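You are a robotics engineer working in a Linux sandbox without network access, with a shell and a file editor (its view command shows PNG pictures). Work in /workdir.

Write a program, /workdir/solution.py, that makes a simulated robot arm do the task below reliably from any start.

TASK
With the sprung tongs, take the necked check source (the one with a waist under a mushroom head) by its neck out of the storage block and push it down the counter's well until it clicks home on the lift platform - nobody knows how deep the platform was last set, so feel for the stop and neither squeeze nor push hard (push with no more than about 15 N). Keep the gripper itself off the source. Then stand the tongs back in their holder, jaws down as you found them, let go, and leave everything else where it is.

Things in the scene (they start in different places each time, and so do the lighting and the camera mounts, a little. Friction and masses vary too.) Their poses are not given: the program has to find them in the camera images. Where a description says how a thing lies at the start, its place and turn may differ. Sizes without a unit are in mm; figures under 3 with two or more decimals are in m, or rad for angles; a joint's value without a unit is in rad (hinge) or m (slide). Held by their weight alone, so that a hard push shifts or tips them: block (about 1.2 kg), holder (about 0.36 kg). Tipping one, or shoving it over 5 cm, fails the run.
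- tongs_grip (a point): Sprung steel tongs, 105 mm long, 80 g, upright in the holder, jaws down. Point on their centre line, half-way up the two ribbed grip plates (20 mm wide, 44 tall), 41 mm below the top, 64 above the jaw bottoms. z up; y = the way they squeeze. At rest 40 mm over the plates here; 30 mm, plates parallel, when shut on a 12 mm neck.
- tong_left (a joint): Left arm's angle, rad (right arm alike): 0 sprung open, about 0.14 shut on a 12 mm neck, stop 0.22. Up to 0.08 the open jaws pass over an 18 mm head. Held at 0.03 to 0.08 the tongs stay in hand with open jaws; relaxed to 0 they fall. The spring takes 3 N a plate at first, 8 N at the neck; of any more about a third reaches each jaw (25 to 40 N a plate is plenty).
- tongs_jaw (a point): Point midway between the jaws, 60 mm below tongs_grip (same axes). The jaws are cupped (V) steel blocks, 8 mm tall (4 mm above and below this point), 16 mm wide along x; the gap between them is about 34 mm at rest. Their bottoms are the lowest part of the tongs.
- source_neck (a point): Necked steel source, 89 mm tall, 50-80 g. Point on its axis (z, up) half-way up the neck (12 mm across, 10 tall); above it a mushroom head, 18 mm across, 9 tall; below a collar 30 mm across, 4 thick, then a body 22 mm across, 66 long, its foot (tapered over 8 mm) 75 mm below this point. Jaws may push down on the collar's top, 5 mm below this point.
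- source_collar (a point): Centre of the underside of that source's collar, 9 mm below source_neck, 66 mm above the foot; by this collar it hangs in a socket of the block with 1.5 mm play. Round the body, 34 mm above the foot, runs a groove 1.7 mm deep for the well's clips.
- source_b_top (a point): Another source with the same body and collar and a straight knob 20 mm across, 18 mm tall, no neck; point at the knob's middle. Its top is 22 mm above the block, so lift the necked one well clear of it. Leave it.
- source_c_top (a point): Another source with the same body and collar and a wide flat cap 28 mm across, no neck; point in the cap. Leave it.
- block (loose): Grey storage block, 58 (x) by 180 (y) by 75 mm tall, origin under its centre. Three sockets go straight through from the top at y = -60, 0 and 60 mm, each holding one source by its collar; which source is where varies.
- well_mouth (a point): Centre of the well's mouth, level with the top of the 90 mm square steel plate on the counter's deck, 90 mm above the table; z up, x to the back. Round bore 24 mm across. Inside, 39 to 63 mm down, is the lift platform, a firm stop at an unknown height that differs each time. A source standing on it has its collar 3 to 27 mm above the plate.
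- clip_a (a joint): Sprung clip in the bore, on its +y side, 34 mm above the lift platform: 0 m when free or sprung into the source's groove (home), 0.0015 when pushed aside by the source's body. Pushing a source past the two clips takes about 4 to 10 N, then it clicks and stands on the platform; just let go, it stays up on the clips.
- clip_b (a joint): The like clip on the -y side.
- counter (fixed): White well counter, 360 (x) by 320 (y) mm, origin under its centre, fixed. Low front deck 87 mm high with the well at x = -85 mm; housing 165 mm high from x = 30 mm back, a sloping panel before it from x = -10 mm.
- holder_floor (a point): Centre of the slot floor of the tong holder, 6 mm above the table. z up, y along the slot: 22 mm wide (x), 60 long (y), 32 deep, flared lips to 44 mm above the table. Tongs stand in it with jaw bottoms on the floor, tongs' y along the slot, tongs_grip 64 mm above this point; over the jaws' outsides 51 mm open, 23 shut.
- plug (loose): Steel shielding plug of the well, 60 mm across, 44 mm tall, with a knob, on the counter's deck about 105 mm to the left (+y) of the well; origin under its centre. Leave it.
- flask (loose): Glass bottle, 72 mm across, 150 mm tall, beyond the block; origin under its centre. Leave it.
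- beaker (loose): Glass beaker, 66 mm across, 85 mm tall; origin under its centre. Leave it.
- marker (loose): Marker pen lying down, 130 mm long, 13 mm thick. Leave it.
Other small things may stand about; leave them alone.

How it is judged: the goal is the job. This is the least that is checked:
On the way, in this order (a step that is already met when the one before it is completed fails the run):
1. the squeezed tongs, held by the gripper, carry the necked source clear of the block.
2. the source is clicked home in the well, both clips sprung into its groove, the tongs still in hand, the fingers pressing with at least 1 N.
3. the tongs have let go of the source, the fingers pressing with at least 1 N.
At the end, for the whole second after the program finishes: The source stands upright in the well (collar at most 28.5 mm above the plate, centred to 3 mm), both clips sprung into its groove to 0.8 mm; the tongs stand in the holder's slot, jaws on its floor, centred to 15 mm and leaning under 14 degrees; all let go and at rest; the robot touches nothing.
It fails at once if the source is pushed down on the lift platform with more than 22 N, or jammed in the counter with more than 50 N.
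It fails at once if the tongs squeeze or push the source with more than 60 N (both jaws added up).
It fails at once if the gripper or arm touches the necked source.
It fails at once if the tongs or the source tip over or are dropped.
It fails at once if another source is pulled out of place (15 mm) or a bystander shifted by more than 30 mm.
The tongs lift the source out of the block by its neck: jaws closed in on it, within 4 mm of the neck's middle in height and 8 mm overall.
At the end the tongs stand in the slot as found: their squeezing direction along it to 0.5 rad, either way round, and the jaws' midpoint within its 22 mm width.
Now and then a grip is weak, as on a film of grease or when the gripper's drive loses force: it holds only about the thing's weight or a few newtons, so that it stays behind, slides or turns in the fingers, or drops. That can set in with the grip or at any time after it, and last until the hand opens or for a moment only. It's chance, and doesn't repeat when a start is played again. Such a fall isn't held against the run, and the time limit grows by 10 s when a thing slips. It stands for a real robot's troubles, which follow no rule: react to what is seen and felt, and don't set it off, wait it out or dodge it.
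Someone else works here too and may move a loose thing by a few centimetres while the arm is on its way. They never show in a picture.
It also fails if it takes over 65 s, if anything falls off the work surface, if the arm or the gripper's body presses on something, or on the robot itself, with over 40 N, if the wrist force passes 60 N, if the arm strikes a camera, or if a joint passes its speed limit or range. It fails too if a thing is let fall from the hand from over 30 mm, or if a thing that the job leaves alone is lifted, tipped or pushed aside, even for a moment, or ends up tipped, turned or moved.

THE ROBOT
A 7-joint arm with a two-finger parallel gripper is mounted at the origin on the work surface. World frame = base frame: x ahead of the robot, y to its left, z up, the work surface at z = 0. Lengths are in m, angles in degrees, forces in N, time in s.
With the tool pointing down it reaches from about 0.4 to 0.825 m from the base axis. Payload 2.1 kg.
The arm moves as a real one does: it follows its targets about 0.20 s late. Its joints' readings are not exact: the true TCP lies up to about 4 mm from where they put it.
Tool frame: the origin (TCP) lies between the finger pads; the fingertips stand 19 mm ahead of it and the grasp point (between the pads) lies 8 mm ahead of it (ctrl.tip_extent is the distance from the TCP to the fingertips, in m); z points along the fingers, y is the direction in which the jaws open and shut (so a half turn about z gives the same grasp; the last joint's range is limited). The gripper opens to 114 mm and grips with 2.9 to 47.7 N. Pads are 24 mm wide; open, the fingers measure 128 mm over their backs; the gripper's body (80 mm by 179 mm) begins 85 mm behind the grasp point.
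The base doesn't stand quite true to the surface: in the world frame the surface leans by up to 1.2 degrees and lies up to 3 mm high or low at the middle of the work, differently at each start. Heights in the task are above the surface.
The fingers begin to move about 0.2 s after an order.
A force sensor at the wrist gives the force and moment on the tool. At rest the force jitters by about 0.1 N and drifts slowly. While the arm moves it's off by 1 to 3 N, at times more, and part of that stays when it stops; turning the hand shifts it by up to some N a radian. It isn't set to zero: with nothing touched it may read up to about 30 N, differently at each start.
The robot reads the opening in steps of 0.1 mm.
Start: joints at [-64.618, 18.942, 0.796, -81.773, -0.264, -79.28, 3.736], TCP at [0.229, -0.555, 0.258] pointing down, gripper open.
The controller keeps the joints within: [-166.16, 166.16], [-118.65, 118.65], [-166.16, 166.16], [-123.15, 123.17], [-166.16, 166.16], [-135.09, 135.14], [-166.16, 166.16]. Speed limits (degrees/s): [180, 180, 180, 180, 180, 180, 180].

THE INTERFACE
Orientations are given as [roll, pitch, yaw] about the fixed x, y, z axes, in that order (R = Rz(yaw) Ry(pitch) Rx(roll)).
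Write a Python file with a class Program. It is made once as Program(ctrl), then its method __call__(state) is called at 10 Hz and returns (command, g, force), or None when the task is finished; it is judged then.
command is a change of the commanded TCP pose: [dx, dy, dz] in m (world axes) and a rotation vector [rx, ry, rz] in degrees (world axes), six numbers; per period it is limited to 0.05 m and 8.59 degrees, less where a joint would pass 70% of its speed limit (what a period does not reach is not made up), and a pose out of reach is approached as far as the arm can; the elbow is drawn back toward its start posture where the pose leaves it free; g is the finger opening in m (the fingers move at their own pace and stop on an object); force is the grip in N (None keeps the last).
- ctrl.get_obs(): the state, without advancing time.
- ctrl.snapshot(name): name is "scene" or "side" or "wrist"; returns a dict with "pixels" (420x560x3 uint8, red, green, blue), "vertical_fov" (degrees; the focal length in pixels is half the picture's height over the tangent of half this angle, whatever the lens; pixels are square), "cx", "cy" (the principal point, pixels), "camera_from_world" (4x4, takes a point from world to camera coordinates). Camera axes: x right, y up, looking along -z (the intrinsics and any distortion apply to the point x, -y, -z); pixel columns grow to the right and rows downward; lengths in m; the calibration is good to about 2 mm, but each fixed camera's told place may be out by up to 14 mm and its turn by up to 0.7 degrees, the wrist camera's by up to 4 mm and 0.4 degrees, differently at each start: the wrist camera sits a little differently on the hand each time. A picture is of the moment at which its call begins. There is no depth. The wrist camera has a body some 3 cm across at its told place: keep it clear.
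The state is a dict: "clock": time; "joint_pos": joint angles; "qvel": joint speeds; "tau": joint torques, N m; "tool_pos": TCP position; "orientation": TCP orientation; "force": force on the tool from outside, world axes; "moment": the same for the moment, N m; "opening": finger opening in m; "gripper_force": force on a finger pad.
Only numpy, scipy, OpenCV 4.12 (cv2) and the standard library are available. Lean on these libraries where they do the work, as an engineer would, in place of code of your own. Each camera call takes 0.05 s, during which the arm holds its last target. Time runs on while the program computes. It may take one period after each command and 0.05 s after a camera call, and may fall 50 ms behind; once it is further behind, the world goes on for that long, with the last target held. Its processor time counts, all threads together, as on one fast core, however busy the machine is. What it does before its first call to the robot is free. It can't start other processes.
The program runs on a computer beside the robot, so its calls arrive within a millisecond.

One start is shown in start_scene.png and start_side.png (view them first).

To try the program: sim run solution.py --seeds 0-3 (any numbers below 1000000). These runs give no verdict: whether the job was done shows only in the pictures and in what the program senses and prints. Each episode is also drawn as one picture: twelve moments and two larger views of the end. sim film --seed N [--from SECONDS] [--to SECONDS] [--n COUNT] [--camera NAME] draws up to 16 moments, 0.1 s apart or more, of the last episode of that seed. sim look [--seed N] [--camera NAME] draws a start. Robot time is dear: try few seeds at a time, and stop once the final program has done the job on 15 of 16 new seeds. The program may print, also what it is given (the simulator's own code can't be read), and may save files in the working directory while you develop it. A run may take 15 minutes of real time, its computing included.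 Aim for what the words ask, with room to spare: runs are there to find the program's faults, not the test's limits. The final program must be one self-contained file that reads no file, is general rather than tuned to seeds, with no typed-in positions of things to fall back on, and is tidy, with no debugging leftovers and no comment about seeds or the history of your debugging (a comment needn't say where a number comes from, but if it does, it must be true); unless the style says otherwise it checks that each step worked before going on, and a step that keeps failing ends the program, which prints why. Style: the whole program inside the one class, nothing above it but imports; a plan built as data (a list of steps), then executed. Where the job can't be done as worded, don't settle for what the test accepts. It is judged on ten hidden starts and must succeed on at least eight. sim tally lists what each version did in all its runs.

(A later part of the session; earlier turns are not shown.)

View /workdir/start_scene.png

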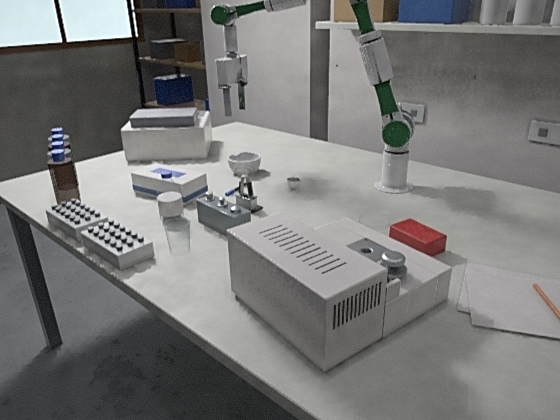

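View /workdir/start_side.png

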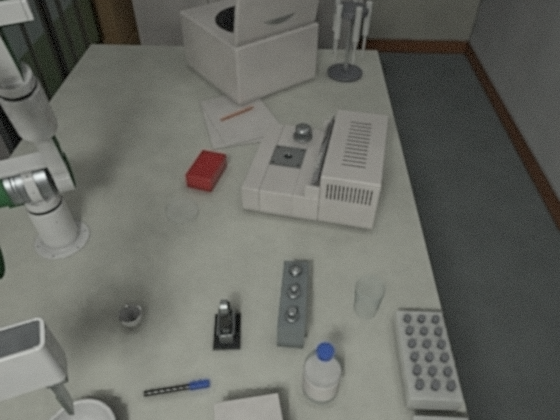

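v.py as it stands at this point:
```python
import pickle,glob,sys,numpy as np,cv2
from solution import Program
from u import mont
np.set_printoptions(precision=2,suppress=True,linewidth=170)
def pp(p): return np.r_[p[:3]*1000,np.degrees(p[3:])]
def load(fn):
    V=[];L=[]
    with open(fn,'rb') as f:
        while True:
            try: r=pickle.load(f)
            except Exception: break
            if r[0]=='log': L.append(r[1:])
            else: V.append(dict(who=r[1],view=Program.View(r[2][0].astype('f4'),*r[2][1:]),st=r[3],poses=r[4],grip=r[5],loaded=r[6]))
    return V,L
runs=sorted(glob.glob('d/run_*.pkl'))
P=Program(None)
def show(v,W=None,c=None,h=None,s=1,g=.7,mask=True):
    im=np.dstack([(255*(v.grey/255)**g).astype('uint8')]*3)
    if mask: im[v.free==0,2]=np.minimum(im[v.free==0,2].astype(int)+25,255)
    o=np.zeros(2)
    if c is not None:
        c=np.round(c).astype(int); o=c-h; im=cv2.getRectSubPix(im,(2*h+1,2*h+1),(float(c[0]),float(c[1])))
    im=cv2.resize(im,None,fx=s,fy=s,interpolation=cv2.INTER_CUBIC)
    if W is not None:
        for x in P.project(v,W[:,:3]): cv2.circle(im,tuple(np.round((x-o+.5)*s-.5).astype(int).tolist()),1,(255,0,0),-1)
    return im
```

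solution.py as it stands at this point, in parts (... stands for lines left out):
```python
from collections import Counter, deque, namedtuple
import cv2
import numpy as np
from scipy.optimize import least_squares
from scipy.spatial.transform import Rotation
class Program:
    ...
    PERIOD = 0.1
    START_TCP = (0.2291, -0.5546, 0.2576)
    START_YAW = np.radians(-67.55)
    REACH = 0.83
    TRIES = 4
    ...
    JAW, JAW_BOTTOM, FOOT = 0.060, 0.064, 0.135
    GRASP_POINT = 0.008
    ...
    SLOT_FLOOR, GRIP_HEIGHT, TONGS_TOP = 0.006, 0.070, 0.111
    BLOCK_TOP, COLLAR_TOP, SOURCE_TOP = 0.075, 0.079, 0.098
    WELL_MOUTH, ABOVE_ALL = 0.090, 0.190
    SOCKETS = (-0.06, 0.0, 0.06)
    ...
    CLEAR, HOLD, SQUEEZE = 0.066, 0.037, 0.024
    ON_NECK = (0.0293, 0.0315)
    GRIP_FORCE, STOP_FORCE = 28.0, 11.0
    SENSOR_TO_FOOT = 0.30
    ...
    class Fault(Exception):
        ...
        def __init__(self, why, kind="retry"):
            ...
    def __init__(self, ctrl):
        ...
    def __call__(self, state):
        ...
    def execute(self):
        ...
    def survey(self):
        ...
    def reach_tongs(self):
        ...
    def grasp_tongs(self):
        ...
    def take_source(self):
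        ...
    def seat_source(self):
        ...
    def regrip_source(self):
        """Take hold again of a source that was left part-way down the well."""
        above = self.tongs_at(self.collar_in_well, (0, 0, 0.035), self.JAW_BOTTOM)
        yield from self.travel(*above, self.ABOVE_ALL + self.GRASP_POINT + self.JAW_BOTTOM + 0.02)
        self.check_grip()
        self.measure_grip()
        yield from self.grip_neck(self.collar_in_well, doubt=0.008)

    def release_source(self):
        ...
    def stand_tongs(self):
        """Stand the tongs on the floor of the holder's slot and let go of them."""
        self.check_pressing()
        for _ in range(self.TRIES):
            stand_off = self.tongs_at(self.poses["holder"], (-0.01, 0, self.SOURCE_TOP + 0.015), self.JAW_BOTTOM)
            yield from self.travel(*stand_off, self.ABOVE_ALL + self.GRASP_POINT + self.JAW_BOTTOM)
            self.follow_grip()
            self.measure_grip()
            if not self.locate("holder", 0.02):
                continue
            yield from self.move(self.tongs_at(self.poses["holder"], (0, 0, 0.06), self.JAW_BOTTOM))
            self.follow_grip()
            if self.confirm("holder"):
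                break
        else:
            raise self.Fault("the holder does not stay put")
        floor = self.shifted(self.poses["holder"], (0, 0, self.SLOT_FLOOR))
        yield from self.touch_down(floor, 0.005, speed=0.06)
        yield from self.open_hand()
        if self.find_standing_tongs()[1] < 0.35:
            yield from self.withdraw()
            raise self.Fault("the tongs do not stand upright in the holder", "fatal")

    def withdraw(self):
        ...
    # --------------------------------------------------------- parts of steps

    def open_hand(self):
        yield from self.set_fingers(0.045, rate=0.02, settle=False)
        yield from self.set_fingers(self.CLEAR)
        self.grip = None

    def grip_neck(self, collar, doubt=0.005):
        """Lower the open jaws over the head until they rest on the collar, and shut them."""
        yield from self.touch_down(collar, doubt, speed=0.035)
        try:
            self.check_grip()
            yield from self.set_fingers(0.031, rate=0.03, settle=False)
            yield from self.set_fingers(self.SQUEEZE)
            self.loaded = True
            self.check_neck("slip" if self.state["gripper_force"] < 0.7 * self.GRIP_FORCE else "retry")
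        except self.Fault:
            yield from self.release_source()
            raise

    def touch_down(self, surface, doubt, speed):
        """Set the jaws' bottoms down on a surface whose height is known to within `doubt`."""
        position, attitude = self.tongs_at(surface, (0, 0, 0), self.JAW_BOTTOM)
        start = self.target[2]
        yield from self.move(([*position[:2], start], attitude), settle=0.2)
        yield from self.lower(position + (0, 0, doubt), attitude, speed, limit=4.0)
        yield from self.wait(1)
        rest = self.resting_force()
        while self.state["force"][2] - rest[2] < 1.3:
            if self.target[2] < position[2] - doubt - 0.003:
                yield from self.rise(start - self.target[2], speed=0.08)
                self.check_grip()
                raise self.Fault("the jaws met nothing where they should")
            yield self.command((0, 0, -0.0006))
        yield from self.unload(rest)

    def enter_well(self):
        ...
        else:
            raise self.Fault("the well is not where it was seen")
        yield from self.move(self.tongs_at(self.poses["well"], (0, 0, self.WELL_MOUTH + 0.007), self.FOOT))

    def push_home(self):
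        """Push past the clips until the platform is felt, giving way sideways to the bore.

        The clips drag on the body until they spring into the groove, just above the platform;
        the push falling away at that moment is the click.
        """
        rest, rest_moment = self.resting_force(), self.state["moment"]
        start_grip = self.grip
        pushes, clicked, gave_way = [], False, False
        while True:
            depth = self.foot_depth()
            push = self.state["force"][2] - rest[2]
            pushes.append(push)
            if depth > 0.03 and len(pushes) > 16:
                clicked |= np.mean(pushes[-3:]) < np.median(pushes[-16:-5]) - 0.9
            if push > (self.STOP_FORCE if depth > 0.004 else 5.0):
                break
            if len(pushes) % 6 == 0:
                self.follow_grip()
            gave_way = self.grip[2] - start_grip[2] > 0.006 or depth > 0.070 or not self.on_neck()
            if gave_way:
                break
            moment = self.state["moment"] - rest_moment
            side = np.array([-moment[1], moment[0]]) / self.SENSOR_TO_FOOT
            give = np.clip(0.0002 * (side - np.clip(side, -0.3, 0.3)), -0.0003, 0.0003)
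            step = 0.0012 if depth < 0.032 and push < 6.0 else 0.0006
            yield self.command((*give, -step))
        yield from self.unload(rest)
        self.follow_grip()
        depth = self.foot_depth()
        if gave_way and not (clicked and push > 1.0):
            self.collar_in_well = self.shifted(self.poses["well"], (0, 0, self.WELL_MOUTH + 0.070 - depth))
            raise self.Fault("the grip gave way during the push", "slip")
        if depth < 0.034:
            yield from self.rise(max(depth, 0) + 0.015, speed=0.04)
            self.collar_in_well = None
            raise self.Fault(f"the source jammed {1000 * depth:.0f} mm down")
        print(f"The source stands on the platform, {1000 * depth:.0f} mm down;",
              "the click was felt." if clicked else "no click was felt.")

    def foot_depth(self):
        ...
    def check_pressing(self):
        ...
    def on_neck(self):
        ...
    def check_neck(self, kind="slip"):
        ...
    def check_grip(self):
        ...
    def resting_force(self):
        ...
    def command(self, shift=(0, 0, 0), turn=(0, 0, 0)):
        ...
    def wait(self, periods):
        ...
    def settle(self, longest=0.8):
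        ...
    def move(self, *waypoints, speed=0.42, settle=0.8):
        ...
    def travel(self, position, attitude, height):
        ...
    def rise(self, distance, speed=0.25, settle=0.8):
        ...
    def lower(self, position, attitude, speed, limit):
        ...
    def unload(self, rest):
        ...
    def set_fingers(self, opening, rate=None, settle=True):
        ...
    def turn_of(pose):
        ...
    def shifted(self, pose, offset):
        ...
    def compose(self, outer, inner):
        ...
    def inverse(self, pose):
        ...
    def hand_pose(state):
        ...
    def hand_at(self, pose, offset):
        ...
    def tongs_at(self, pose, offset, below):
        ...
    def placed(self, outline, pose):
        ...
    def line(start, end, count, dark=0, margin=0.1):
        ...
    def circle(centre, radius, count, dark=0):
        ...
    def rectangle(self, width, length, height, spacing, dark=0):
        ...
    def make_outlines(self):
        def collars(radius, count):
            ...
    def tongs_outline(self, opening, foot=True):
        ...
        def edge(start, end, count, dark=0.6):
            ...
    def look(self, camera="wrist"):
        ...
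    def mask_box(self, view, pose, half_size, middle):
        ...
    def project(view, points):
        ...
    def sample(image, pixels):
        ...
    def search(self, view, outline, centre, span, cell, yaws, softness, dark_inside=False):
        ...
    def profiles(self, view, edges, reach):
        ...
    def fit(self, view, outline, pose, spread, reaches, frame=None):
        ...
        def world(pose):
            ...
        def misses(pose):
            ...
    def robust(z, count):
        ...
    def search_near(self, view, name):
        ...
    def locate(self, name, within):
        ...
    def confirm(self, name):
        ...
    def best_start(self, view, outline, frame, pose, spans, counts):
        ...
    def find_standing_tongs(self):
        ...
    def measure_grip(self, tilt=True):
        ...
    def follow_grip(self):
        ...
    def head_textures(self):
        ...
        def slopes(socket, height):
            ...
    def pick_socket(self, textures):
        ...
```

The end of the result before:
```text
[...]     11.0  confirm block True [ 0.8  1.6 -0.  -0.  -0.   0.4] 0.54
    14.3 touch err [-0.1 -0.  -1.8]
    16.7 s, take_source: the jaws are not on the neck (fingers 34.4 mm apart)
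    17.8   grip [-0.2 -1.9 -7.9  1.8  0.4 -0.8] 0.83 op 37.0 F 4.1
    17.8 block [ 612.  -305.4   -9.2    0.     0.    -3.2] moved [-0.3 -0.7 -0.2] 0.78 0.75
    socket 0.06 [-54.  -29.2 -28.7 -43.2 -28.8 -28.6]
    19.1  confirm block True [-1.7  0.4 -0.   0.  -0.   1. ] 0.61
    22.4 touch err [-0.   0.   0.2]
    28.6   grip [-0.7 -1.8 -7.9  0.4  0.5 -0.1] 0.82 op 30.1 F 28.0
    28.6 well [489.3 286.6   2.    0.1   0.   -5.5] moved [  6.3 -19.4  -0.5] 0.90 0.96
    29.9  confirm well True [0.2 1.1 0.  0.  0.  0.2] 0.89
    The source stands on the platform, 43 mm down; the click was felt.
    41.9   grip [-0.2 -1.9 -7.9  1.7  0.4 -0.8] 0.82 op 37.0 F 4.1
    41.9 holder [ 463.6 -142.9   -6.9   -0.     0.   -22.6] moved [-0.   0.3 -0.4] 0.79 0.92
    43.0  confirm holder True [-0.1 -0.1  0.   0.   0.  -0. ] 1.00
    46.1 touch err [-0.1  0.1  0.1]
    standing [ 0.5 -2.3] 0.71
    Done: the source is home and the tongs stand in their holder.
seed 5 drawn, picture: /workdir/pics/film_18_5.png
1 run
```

```bash
cd /workdir; python3 -c "
from v import *
V,L=load([r for r in runs if '363525' in r][0]); f0=None
for st,t,o,n in L:
  if 22<st['clock']<27 or 44<st['clock']<47.5:
    if f0 is None: f0=st['force']
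    print('%.1f %.1f %.1f %.1f %.1f'%(st['clock'],st['tool_pos'][2]*1000,(st['force']-f0)[2],st['opening']*1000,st['gripper_force']),end=' | ')
mont([show(x['view'],None,(305,230),60,3,mask=False) for x in V if 23<x['st']['clock']<26 or 41<x['st']['clock']<49][:8],4)
"
```

View /workdir/m.png

```text
22.1 226.7 0.0 30.1 28.0 | 22.2 225.6 -0.2 30.1 28.0 | 22.3 224.4 0.1 30.1 28.0 | 22.4 223.2 0.0 30.1 28.0 | 22.5 222.0 0.0 30.1 28.0 | 22.6 220.4 0.1 30.1 28.0 | 22.7 219.5 0.0 30.1 28.0 | 22.8 218.4 0.1 30.1 28.0 | 22.9 217.2 0.1 30.1 28.0 | 23.0 216.0 0.0 30.1 28.0 | 23.1 215.2 1.3 30.1 28.0 | 23.3 213.8 2.0 30.1 28.0 | 23.4 212.7 1.4 30.1 28.0 | 23.5 211.4 1.1 30.1 28.0 | 23.6 209.9 0.8 30.1 28.0 | 23.7 208.6 0.9 30.1 28.0 | 23.8 207.5 0.9 30.1 28.0 | 23.9 205.9 0.8 30.1 28.0 | 24.0 205.0 0.6 30.1 28.0 | 24.1 203.9 0.9 30.1 28.0 | 24.2 202.8 0.9 30.1 28.0 | 24.3 201.6 0.9 30.1 28.0 | 24.4 200.4 0.6 30.1 28.0 | 24.6 198.8 0.6 30.1 28.0 | 24.7 198.1 0.4 36.6 4.5 | 24.8 197.7 0.6 36.6 4.5 | 24.9 197.7 0.5 36.6 4.5 | 25.0 197.7 0.2 36.6 4.5 | 25.1 197.7 0.6 36.6 4.5 | 25.2 197.7 0.5 36.6 4.5 | 25.3 197.7 0.5 36.6 4.5 | 25.4 197.7 0.5 36.6 4.5 | 25.5 198.0 0.3 36.6 4.5 | 25.6 198.3 0.3 37.0 4.3 | 25.7 198.5 0.4 37.0 4.3 | 25.8 198.4 0.5 37.0 4.3 | 25.9 198.4 0.4 37.0 4.3 | 26.0 199.0 0.3 37.0 4.3 | 26.1 200.5 0.1 37.0 4.3 | 26.2 203.3 -0.0 37.0 4.3 | 26.3 208.9 0.2 37.0 4.3 | 26.4 215.6 0.2 37.0 4.3 | 26.5 222.0 0.3 37.0 4.3 | 26.6 227.2 0.2 37.0 4.3 | 26.7 230.8 0.4 37.0 4.3 | 26.8 234.5 0.3 37.0 4.3 | 26.9 241.0 1.0 37.0 4.3 | 44.0 200.2 0.7 37.0 4.2 | 44.1 199.6 0.7 37.0 4.2 | 44.2 198.9 0.7 37.0 4.2 | 44.3 198.2 0.5 37.0 4.2 | 44.4 197.5 0.6 37.0 4.2 | 44.5 196.9 0.7 37.0 4.2 | 44.6 196.3 0.5 37.0 4.2 | 44.7 195.8 0.6 37.0 4.2 | 44.8 195.2 0.7 37.0 4.2 | 44.9 194.6 0.9 37.0 4.2 | 45.0 193.9 0.8 37.0 4.2 | 45.1 193.3 1.0 37.0 4.2 | 45.2 192.7 0.9 37.0 4.2 | 45.3 192.1 1.0 37.0 4.2 | 45.4 191.5 1.1 37.0 4.2 | 45.5 190.9 0.8 37.0 4.2 | 45.6 190.3 0.7 37.0 4.2 | 45.7 189.7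 0.8 37.0 4.2 | 45.8 189.1 0.9 37.0 4.2 | 45.9 188.4 0.8 37.0 4.2 | 46.0 187.8 0.7 37.0 4.2 | 46.1 187.2 0.4 37.0 4.2 | 46.2 186.6 0.5 37.0 4.2 | 46.3 186.0 0.4 37.0 4.2 | 46.4 185.5 0.5 37.0 4.2 | 46.5 185.5 0.6 37.0 4.2 | 46.6 185.6 0.0 37.0 4.2 | 46.7 188.7 0.2 37.0 4.2 | 46.8 195.6 0.1 37.0 4.2 | 46.9 203.7 0.7 37.0 4.2 | 47.0 211.7 0.7 37.0 4.2 | 47.1 218.9 0.1 37.0 4.2 | 47.2 224.6 1.0 37.0 4.2 | 47.3 228.2 1.0 37.0 4.2 | 47.4 229.9 0.8 37.0 4.2 |
```

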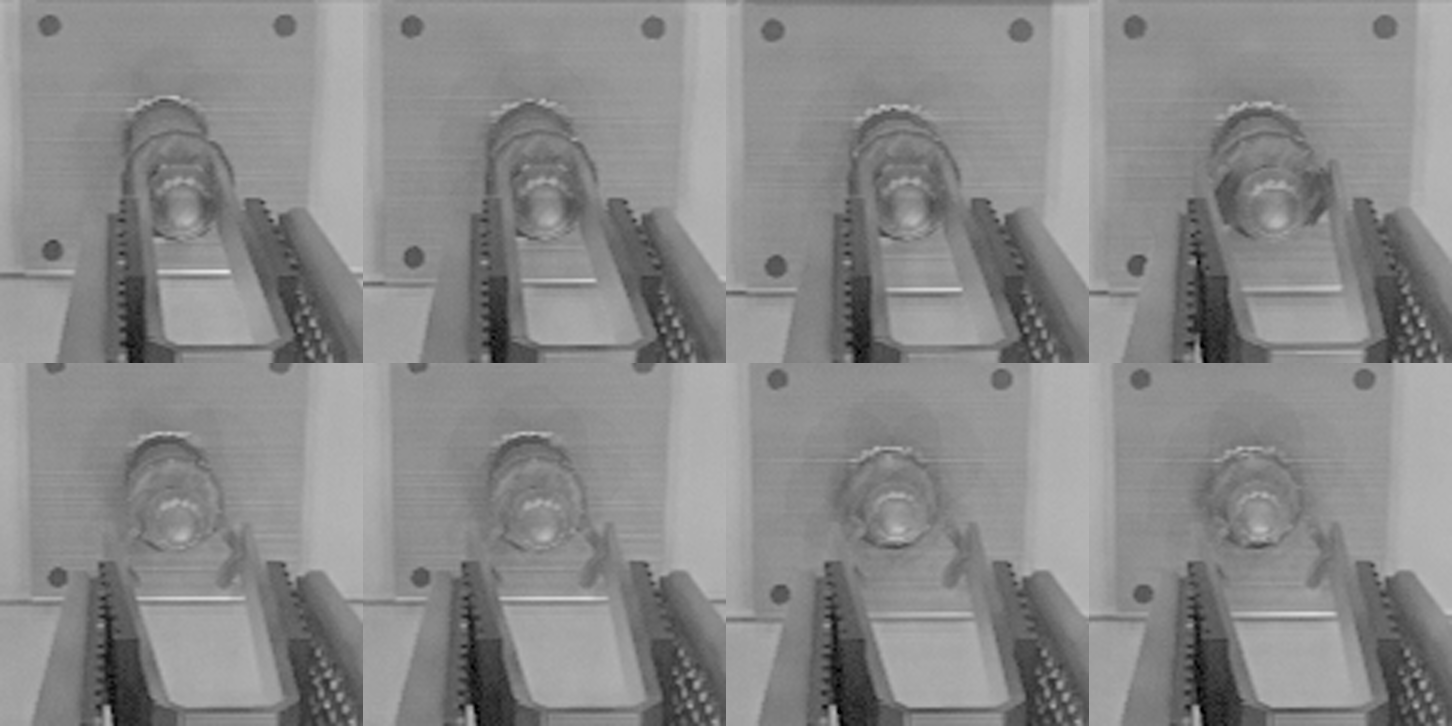

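```bash
cd /workdir; python3 - <<'E'
s=open('solution.py').read()
def rep(a,b):
    global s
    assert s.count(a)==1,(a,s.count(a)); s=s.replace(a,b)
rep("self.grip_neck(self.collar_in_well, doubt=0.008)","self.grip_neck(self.collar_in_well, firm=False)")
rep("def grip_neck(self, collar, doubt=0.005):","def grip_neck(self, collar, firm=True):")
rep("self.touch_down(collar, doubt, speed=0.035)","self.touch_down(collar, speed=0.035, firm=firm)")
rep("self.touch_down(floor, 0.005, speed=0.06)","self.touch_down(floor, speed=0.06)")
rep('''    def touch_down(self, surface, doubt, speed):
        """Set the jaws' bottoms down on a surface whose height is known to within `doubt`."""
''','''    def touch_down(self, surface, speed, firm=True):
        """Feel for a surface with the jaws' bottoms; one that is not firm may give way unfelt."""
''')
rep("position + (0, 0, doubt), attitude","position + (0, 0, 0.0045), attitude")
rep('''            if self.target[2] < position[2] - doubt - 0.003:
''','''            if not firm and self.target[2] < position[2] - 0.002:
                yield from self.wait(2)
                return
            if self.target[2] < position[2] - 0.008:
''')
rep('''        pushes, clicked, gave_way = [], False, False
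''','''        pushes, clips, clicked, gave_way = [], None, False, False
        quick_until = 0.032
''')
rep('''            if depth > 0.03 and len''','''            if clips is None and np.mean(pushes[-2:]) > 0.6 and len(pushes) > 1:
                clips = depth
                if self.collar_in_well is None and clips < 0.036:
                    quick_until = max(quick_until, clips + 0.018)
            if depth > 0.03 and len''')
rep("step = 0.0012 if depth < 0.032 and push < 6.0 else 0.0006","step = 0.0012 if depth < quick_until and push < 4.0 and not clicked else 0.0006")
rep('''            raise self.Fault("the grip gave way during the push", "slip")''','''            sound = self.on_neck() and self.grip[2] - start_grip[2] < 0.004 and depth < 0.068
            raise self.Fault("the grip gave way during the push", "retry" if sound else "slip")''')
rep('''        The clips drag on the body until they spring into the groove, just above the platform;
        the push falling away at that moment is the click.''','''        The clips are first felt about 30 mm above the platform. They drag on the body until
        they spring into the groove; the push falling away at that moment is the click.''')
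open('solution.py','w').write(s)
E
cat solution.py | sed -n 1,420p
```

```text
from collections import Counter, deque, namedtuple

import cv2
import numpy as np
from scipy.optimize import least_squares
from scipy.spatial.transform import Rotation


class Program:
    """Moves the necked check source from its block into the counter's well with the tongs.

    A pose is [x, y, z, roll, pitch, yaw] in m and rad. The hand frame is the tool frame
    turned so that its z points up. An outline has one row per edge sample: the point, its
    tangent, and how sure it is (0 to 1) that its darker side is on the left, seen from above.
    Tongs and targets are measured with the same wrist camera, so that the error of its
    mount largely cancels.
    """

    PERIOD = 0.1
    START_TCP = (0.2291, -0.5546, 0.2576)
    START_YAW = np.radians(-67.55)
    REACH = 0.83
    TRIES = 4

    # Distances below the tongs' grip point.
    JAW, JAW_BOTTOM, FOOT = 0.060, 0.064, 0.135
    GRASP_POINT = 0.008

    # Heights above the table.
    SLOT_FLOOR, GRIP_HEIGHT, TONGS_TOP = 0.006, 0.070, 0.111
    BLOCK_TOP, COLLAR_TOP, SOURCE_TOP = 0.075, 0.079, 0.098
    WELL_MOUTH, ABOVE_ALL = 0.090, 0.190
    SOCKETS = (-0.06, 0.0, 0.06)

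    # Finger openings, and forces in N.
    CLEAR, HOLD, SQUEEZE = 0.066, 0.037, 0.024
    ON_NECK = (0.0293, 0.0315)
    GRIP_FORCE, STOP_FORCE = 28.0, 11.0
    SENSOR_TO_FOOT = 0.30

    View = namedtuple("View", "grey extrinsic focal centre free hand")

    class Fault(Exception):
        """A step did not work; `kind` picks the remedy in the plan."""

        def __init__(self, why, kind="retry"):
            super().__init__(why)
            self.kind = kind

    def __init__(self, ctrl):
        self.ctrl = ctrl
        self.state = None
        self.forces = deque(maxlen=3)
        self.target = np.array(self.START_TCP)
        self.attitude = Rotation.from_euler("z", self.START_YAW)
        self.opening = self.CLEAR

        self.outlines = self.make_outlines()
        self.poses = {}
        self.grip = None
        self.slipped = False
        self.loaded = False
        self.misses = Counter()
        self.collar_in_well = None

        # Each step comes with the steps to run, by kind of fault, before it is tried again.
        regrasp = [self.stand_tongs, self.grasp_tongs]
        self.plan = [
            (self.survey, {}),
            (self.reach_tongs, {}),
            (self.grasp_tongs, {"moved": [self.withdraw, self.reach_tongs]}),
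            (self.take_source, {"slip": regrasp}),
            (self.seat_source, {"slip": [self.release_source, *regrasp, self.regrip_source]}),
            (self.release_source, {}),
            (self.stand_tongs, {}),
            (self.withdraw, {}),
        ]
        self.commands = self.execute()

    def __call__(self, state):
        self.state = state
        self.forces.append(state["force"])
        return next(self.commands, None)

    def execute(self):
        todo = list(self.plan)
        faults = Counter()
        while todo:
            step, remedies = todo[0]
            try:
                yield from step()
            except self.Fault as fault:
                faults[step] += 1
                print(f"{self.state['clock']:.1f} s, {step.__name__}: {fault}")
                if fault.kind == "fatal" or faults[step] >= self.TRIES:
                    print(f"Stopped in {step.__name__}: {fault}")
                    return
                todo[:0] = [(remedy, {}) for remedy in remedies.get(fault.kind, [])]
            else:
                todo.pop(0)
        print("Done: the source is home and the tongs stand in their holder.")

    # ------------------------------------------------------------------ steps

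    def survey(self):
        """Find well, holder and block roughly; what has been found is masked out for the rest."""
        yield from self.wait(1)
        view = self.look("side")
        for name, turn, softness, size, middle in (("well", 45, 0.03, (0.18, 0.16, 0.04), (0.085, 0, 0.125)),
                                                   ("holder", 90, 0.1, (0.034, 0.05, 0.055), (0, 0, 0.055)),
                                                   ("block", 90, 0.02, (0.029, 0.09, 0.04), (0, 0, 0.04))):
            pose, score = self.search(view, self.outlines[name + " afar"], (0.54, 0.0), (0.29, 0.5), 0.003,
                                      np.radians(np.arange(-turn, turn, 5)), softness, dark_inside=name != "well")
            if score < 0.25:
                raise self.Fault(f"the {name} is not to be seen")
            self.poses[name] = pose
            self.mask_box(view, pose, size, middle)

    def reach_tongs(self):
        """Bring the open fingers down on either side of the grip plates."""
        hover = self.TONGS_TOP + self.ctrl.tip_extent + 0.022
        for _ in range(self.TRIES):
            yield from self.travel(*self.hand_at(self.poses["holder"], (0, 0, hover)), self.ABOVE_ALL + 0.02)
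            if self.locate("holder", 0.016):
                break
        else:
            raise self.Fault("the holder does not stay put")
        grasp, attitude = self.hand_at(self.poses["holder"], (0, 0, self.GRIP_HEIGHT + self.GRASP_POINT))
        yield from self.move(([*grasp[:2], self.target[2]], attitude), settle=0)
        yield from self.lower(grasp, attitude, speed=0.08, limit=6.0)

    def grasp_tongs(self):
        """Close on the plates far enough to hold the tongs with open jaws, and lift them out."""
        yield from self.move(self.hand_at(self.poses["holder"], (0, 0, self.GRIP_HEIGHT + self.GRASP_POINT)), settle=0.4)
        if not self.confirm("holder"):
            raise self.Fault("the holder was moved", "moved")
        tongs, _ = self.find_standing_tongs()
        grasp = self.hand_at(tongs, (0, 0, self.GRASP_POINT))
        self.opening = 0.050
        yield from self.move(grasp, settle=0.2)
        yield from self.set_fingers(self.HOLD, rate=0.025)
        self.grip = self.compose(self.inverse(self.hand_pose(self.state)), tongs)
        self.slipped = False
        try:
            self.check_pressing()
            self.measure_grip(tilt=False)
            yield from self.rise(0.015, speed=0.05, settle=0.3)
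            self.check_grip()
        except self.Fault as fault:
            yield from self.move(grasp, speed=0.06)
            yield from self.open_hand()
            raise self.Fault(str(fault))
        yield from self.rise(self.SOURCE_TOP - self.SLOT_FLOOR, settle=0)

    def take_source(self):
        """Pick out the necked source, shut the jaws on its neck and draw it from its socket."""
        hover = self.SOURCE_TOP + 0.012
        for _ in range(self.TRIES):
            stand_off = self.tongs_at(self.poses["block"], (-0.06, 0, hover + 0.012), self.JAW_BOTTOM)
            yield from self.travel(*stand_off, stand_off[0][2])
            self.check_grip()
            self.measure_grip()
            if not self.locate("block", 0.03):
                continue
            socket = self.pick_socket(self.head_textures())
            yield from self.move(self.tongs_at(self.poses["block"], (0, socket, hover), self.JAW_BOTTOM))
            self.check_grip()
            if self.confirm("block"):
                break
        else:
            raise self.Fault("the block does not stay put")
        collar = self.shifted(self.poses["block"], (0, socket, self.COLLAR_TOP))
        try:
            yield from self.grip_neck(collar)
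        except self.Fault as fault:
            self.misses[socket] += fault.kind != "slip"
            raise

        try:
            for distance, speed in ((0.015, 0.03), (0.045, 0.12)):
                yield from self.rise(distance, speed, settle=0)
                self.check_neck()
                self.check_grip()
        except self.Fault as fault:
            if fault.kind == "slip":
                if self.on_neck():
                    height = self.tongs_at(collar, (0, 0, 0.002), self.JAW_BOTTOM)[0][2]
                    yield from self.lower(np.r_[self.target[:2], height], self.attitude, speed=0.05, limit=6.0)
                yield from self.release_source()
            raise
        yield from self.rise(0.03, speed=0.15, settle=0)

    def seat_source(self):
        """Take the source to the well, unless it is in it already, and push it home."""
        if self.collar_in_well is None:
            yield from self.enter_well()
        yield from self.push_home()

    def regrip_source(self):
        """Take hold again of a source that was left part-way down the well."""
        above = self.tongs_at(self.collar_in_well, (0, 0, 0.035), self.JAW_BOTTOM)
        yield from self.travel(*above, self.ABOVE_ALL + self.GRASP_POINT + self.JAW_BOTTOM + 0.02)
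        self.check_grip()
        self.measure_grip()
        yield from self.grip_neck(self.collar_in_well, firm=False)

    def release_source(self):
        """Open the jaws, keeping hold of the tongs, and lift them over the source's head."""
        yield from self.set_fingers(self.HOLD, rate=0.03)
        self.loaded = False
        self.check_pressing()
        if self.state["opening"] < self.HOLD - 0.001:
            raise self.Fault("the tongs do not open")
        yield from self.rise(0.035, speed=0.07, settle=0)

    def stand_tongs(self):
        """Stand the tongs on the floor of the holder's slot and let go of them."""
        self.check_pressing()
        for _ in range(self.TRIES):
            stand_off = self.tongs_at(self.poses["holder"], (-0.01, 0, self.SOURCE_TOP + 0.015), self.JAW_BOTTOM)
            yield from self.travel(*stand_off, self.ABOVE_ALL + self.GRASP_POINT + self.JAW_BOTTOM)
            self.follow_grip()
            self.measure_grip()
            if not self.locate("holder", 0.02):
                continue
            yield from self.move(self.tongs_at(self.poses["holder"], (0, 0, 0.06), self.JAW_BOTTOM))
            self.follow_grip()
            if self.confirm("holder"):
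                break
        else:
            raise self.Fault("the holder does not stay put")
        floor = self.shifted(self.poses["holder"], (0, 0, self.SLOT_FLOOR))
        yield from self.touch_down(floor, speed=0.06)
        yield from self.open_hand()
        if self.find_standing_tongs()[1] < 0.35:
            yield from self.withdraw()
            raise self.Fault("the tongs do not stand upright in the holder", "fatal")

    def withdraw(self):
        yield from self.rise(0.075, speed=0.15)

    # --------------------------------------------------------- parts of steps

    def open_hand(self):
        yield from self.set_fingers(0.045, rate=0.02, settle=False)
        yield from self.set_fingers(self.CLEAR)
        self.grip = None

    def grip_neck(self, collar, firm=True):
        """Lower the open jaws over the head until they rest on the collar, and shut them."""
        yield from self.touch_down(collar, speed=0.035, firm=firm)
        try:
            self.check_grip()
            yield from self.set_fingers(0.031, rate=0.03, settle=False)
            yield from self.set_fingers(self.SQUEEZE)
            self.loaded = True
            self.check_neck("slip" if self.state["gripper_force"] < 0.7 * self.GRIP_FORCE else "retry")
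        except self.Fault:
            yield from self.release_source()
            raise

    def touch_down(self, surface, speed, firm=True):
        """Feel for a surface with the jaws' bottoms; one that is not firm may give way unfelt."""
        position, attitude = self.tongs_at(surface, (0, 0, 0), self.JAW_BOTTOM)
        start = self.target[2]
        yield from self.move(([*position[:2], start], attitude), settle=0.2)
        yield from self.lower(position + (0, 0, 0.0045), attitude, speed, limit=4.0)
        yield from self.wait(1)
        rest = self.resting_force()
        while self.state["force"][2] - rest[2] < 1.3:
            if not firm and self.target[2] < position[2] - 0.002:
                yield from self.wait(2)
                return
            if self.target[2] < position[2] - 0.008:
                yield from self.rise(start - self.target[2], speed=0.08)
                self.check_grip()
                raise self.Fault("the jaws met nothing where they should")
            yield self.command((0, 0, -0.0006))
        yield from self.unload(rest)

    def enter_well(self):
        """Carry the source over the well and stop with its foot just above the mouth."""
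        for _ in range(self.TRIES):
            stand_off = self.tongs_at(self.poses["well"], (-0.06, 0, self.WELL_MOUTH + 0.03), self.FOOT)
            yield from self.travel(*stand_off, self.ABOVE_ALL + self.GRASP_POINT + self.FOOT)
            self.check_neck("fatal")
            self.follow_grip()
            self.measure_grip()
            if not self.locate("well", 0.04):
                continue
            yield from self.move(self.tongs_at(self.poses["well"], (0, 0, self.WELL_MOUTH + 0.012), self.FOOT))
            self.follow_grip()
            if self.confirm("well"):
                break
        else:
            raise self.Fault("the well is not where it was seen")
        yield from self.move(self.tongs_at(self.poses["well"], (0, 0, self.WELL_MOUTH + 0.007), self.FOOT))

    def push_home(self):
        """Push past the clips until the platform is felt, giving way sideways to the bore.

        The clips are first felt about 30 mm above the platform. They drag on the body until
        they spring into the groove; the push falling away at that moment is the click.
        """
        rest, rest_moment = self.resting_force(), self.state["moment"]
        start_grip = self.grip
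        pushes, clips, clicked, gave_way = [], None, False, False
        quick_until = 0.032
        while True:
            depth = self.foot_depth()
            push = self.state["force"][2] - rest[2]
            pushes.append(push)
            if clips is None and np.mean(pushes[-2:]) > 0.6 and len(pushes) > 1:
                clips = depth
                if self.collar_in_well is None and clips < 0.036:
                    quick_until = max(quick_until, clips + 0.018)
            if depth > 0.03 and len(pushes) > 16:
                clicked |= np.mean(pushes[-3:]) < np.median(pushes[-16:-5]) - 0.9
            if push > (self.STOP_FORCE if depth > 0.004 else 5.0):
                break
            if len(pushes) % 6 == 0:
                self.follow_grip()
            gave_way = self.grip[2] - start_grip[2] > 0.006 or depth > 0.070 or not self.on_neck()
            if gave_way:
                break
            moment = self.state["moment"] - rest_moment
            side = np.array([-moment[1], moment[0]]) / self.SENSOR_TO_FOOT
            give = np.clip(0.0002 * (side - np.clip(side, -0.3, 0.3)), -0.0003, 0.0003)
            step = 0.0012 if depth < quick_until and push < 4.0 and not clicked else 0.0006
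            yield self.command((*give, -step))
        yield from self.unload(rest)
        self.follow_grip()
        depth = self.foot_depth()
        if gave_way and not (clicked and push > 1.0):
            self.collar_in_well = self.shifted(self.poses["well"], (0, 0, self.WELL_MOUTH + 0.070 - depth))
            sound = self.on_neck() and self.grip[2] - start_grip[2] < 0.004 and depth < 0.068
            raise self.Fault("the grip gave way during the push", "retry" if sound else "slip")
        if depth < 0.034:
            yield from self.rise(max(depth, 0) + 0.015, speed=0.04)
            self.collar_in_well = None
            raise self.Fault(f"the source jammed {1000 * depth:.0f} mm down")
        print(f"The source stands on the platform, {1000 * depth:.0f} mm down;",
              "the click was felt." if clicked else "no click was felt.")

    def foot_depth(self):
        foot = self.shifted(self.compose(self.hand_pose(self.state), self.grip), (0, 0, -self.FOOT))
        return self.poses["well"][2] + self.WELL_MOUTH - foot[2]

    # ----------------------------------------------------------------- checks

    def check_pressing(self):
        if self.state["gripper_force"] < 1.0:
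            raise self.Fault("the tongs are not in the hand", "fatal")

    def on_neck(self):
        return self.ON_NECK[0] < self.state["opening"] < self.ON_NECK[1]

    def check_neck(self, kind="slip"):
        self.check_pressing()
        if not self.on_neck():
            raise self.Fault(f"the jaws are not on the neck (fingers {1000 * self.state['opening']:.1f} mm apart)", kind)

    def check_grip(self):
        self.follow_grip()
        if self.slipped:
            raise self.Fault("the tongs slipped in the fingers", "slip")

    def resting_force(self):
        return np.median(self.forces, axis=0)

    # ----------------------------------------------------------------- motion

    def command(self, shift=(0, 0, 0), turn=(0, 0, 0)):
        self.target = self.target + shift
        self.attitude = Rotation.from_rotvec(turn) * self.attitude
        return [*shift, *np.degrees(turn)], self.opening, self.GRIP_FORCE

    def wait(self, periods):
        for _ in range(periods):
            yield self.command()

    def settle(self, longest=0.8):
        """Wait for the arm to catch up with its target; a target out of reach is given up."""
        for waited in range(round(longest / self.PERIOD)):
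            if waited >= 3 and np.linalg.norm(self.state["tool_pos"] - self.target) < 0.0012:
                return
            yield self.command()
        if longest > 0.7 and np.linalg.norm(self.state["tool_pos"] - self.target) > 0.004:
            self.target = self.state["tool_pos"].copy()

    def move(self, *waypoints, speed=0.42, settle=0.8):
        """Move through (position, attitude) waypoints, rounding the corners a little."""
        position, attitude = self.target, self.attitude
        steps = np.zeros((0, 6))
        for next_position, next_attitude in waypoints:
            shift = np.asarray(next_position) - position
            turn = (next_attitude * attitude.inv()).as_rotvec()
            length, angle = np.linalg.norm(shift), np.linalg.norm(turn)
            if length < 0.0002 and angle < 0.001:
                continue
            seconds = max(1.5 * length / speed, 1.5 * angle / 1.2, np.sqrt(6 * length / 1.2))
            t = np.linspace(0, 1, int(np.ceil(seconds / self.PERIOD)) + 1)
            leg = np.outer(np.diff(t * t * (3 - 2 * t)), np.r_[shift, turn])
            overlap = min(len(steps), len(leg), 9) // 3
            steps = np.vstack([steps, np.zeros((len(leg) - overlap, 6))])
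            steps[-len(leg):] += leg
            position, attitude = position + shift, next_attitude
        for step in steps:
            yield self.command(step[:3], step[3:])
        yield from self.settle(settle)

    def travel(self, position, attitude, height):
        """Go to a pose; if it is far, by way of the given height of the TCP."""
        waypoints = []
        if np.linalg.norm((position - self.target)[:2]) > 0.09:
            height = max(height, position[2])
            waypoints = [([*self.target[:2], max(height, self.target[2])], self.attitude),
                         ([*position[:2], height], attitude)]
        yield from self.move(*waypoints, (position, attitude))
```

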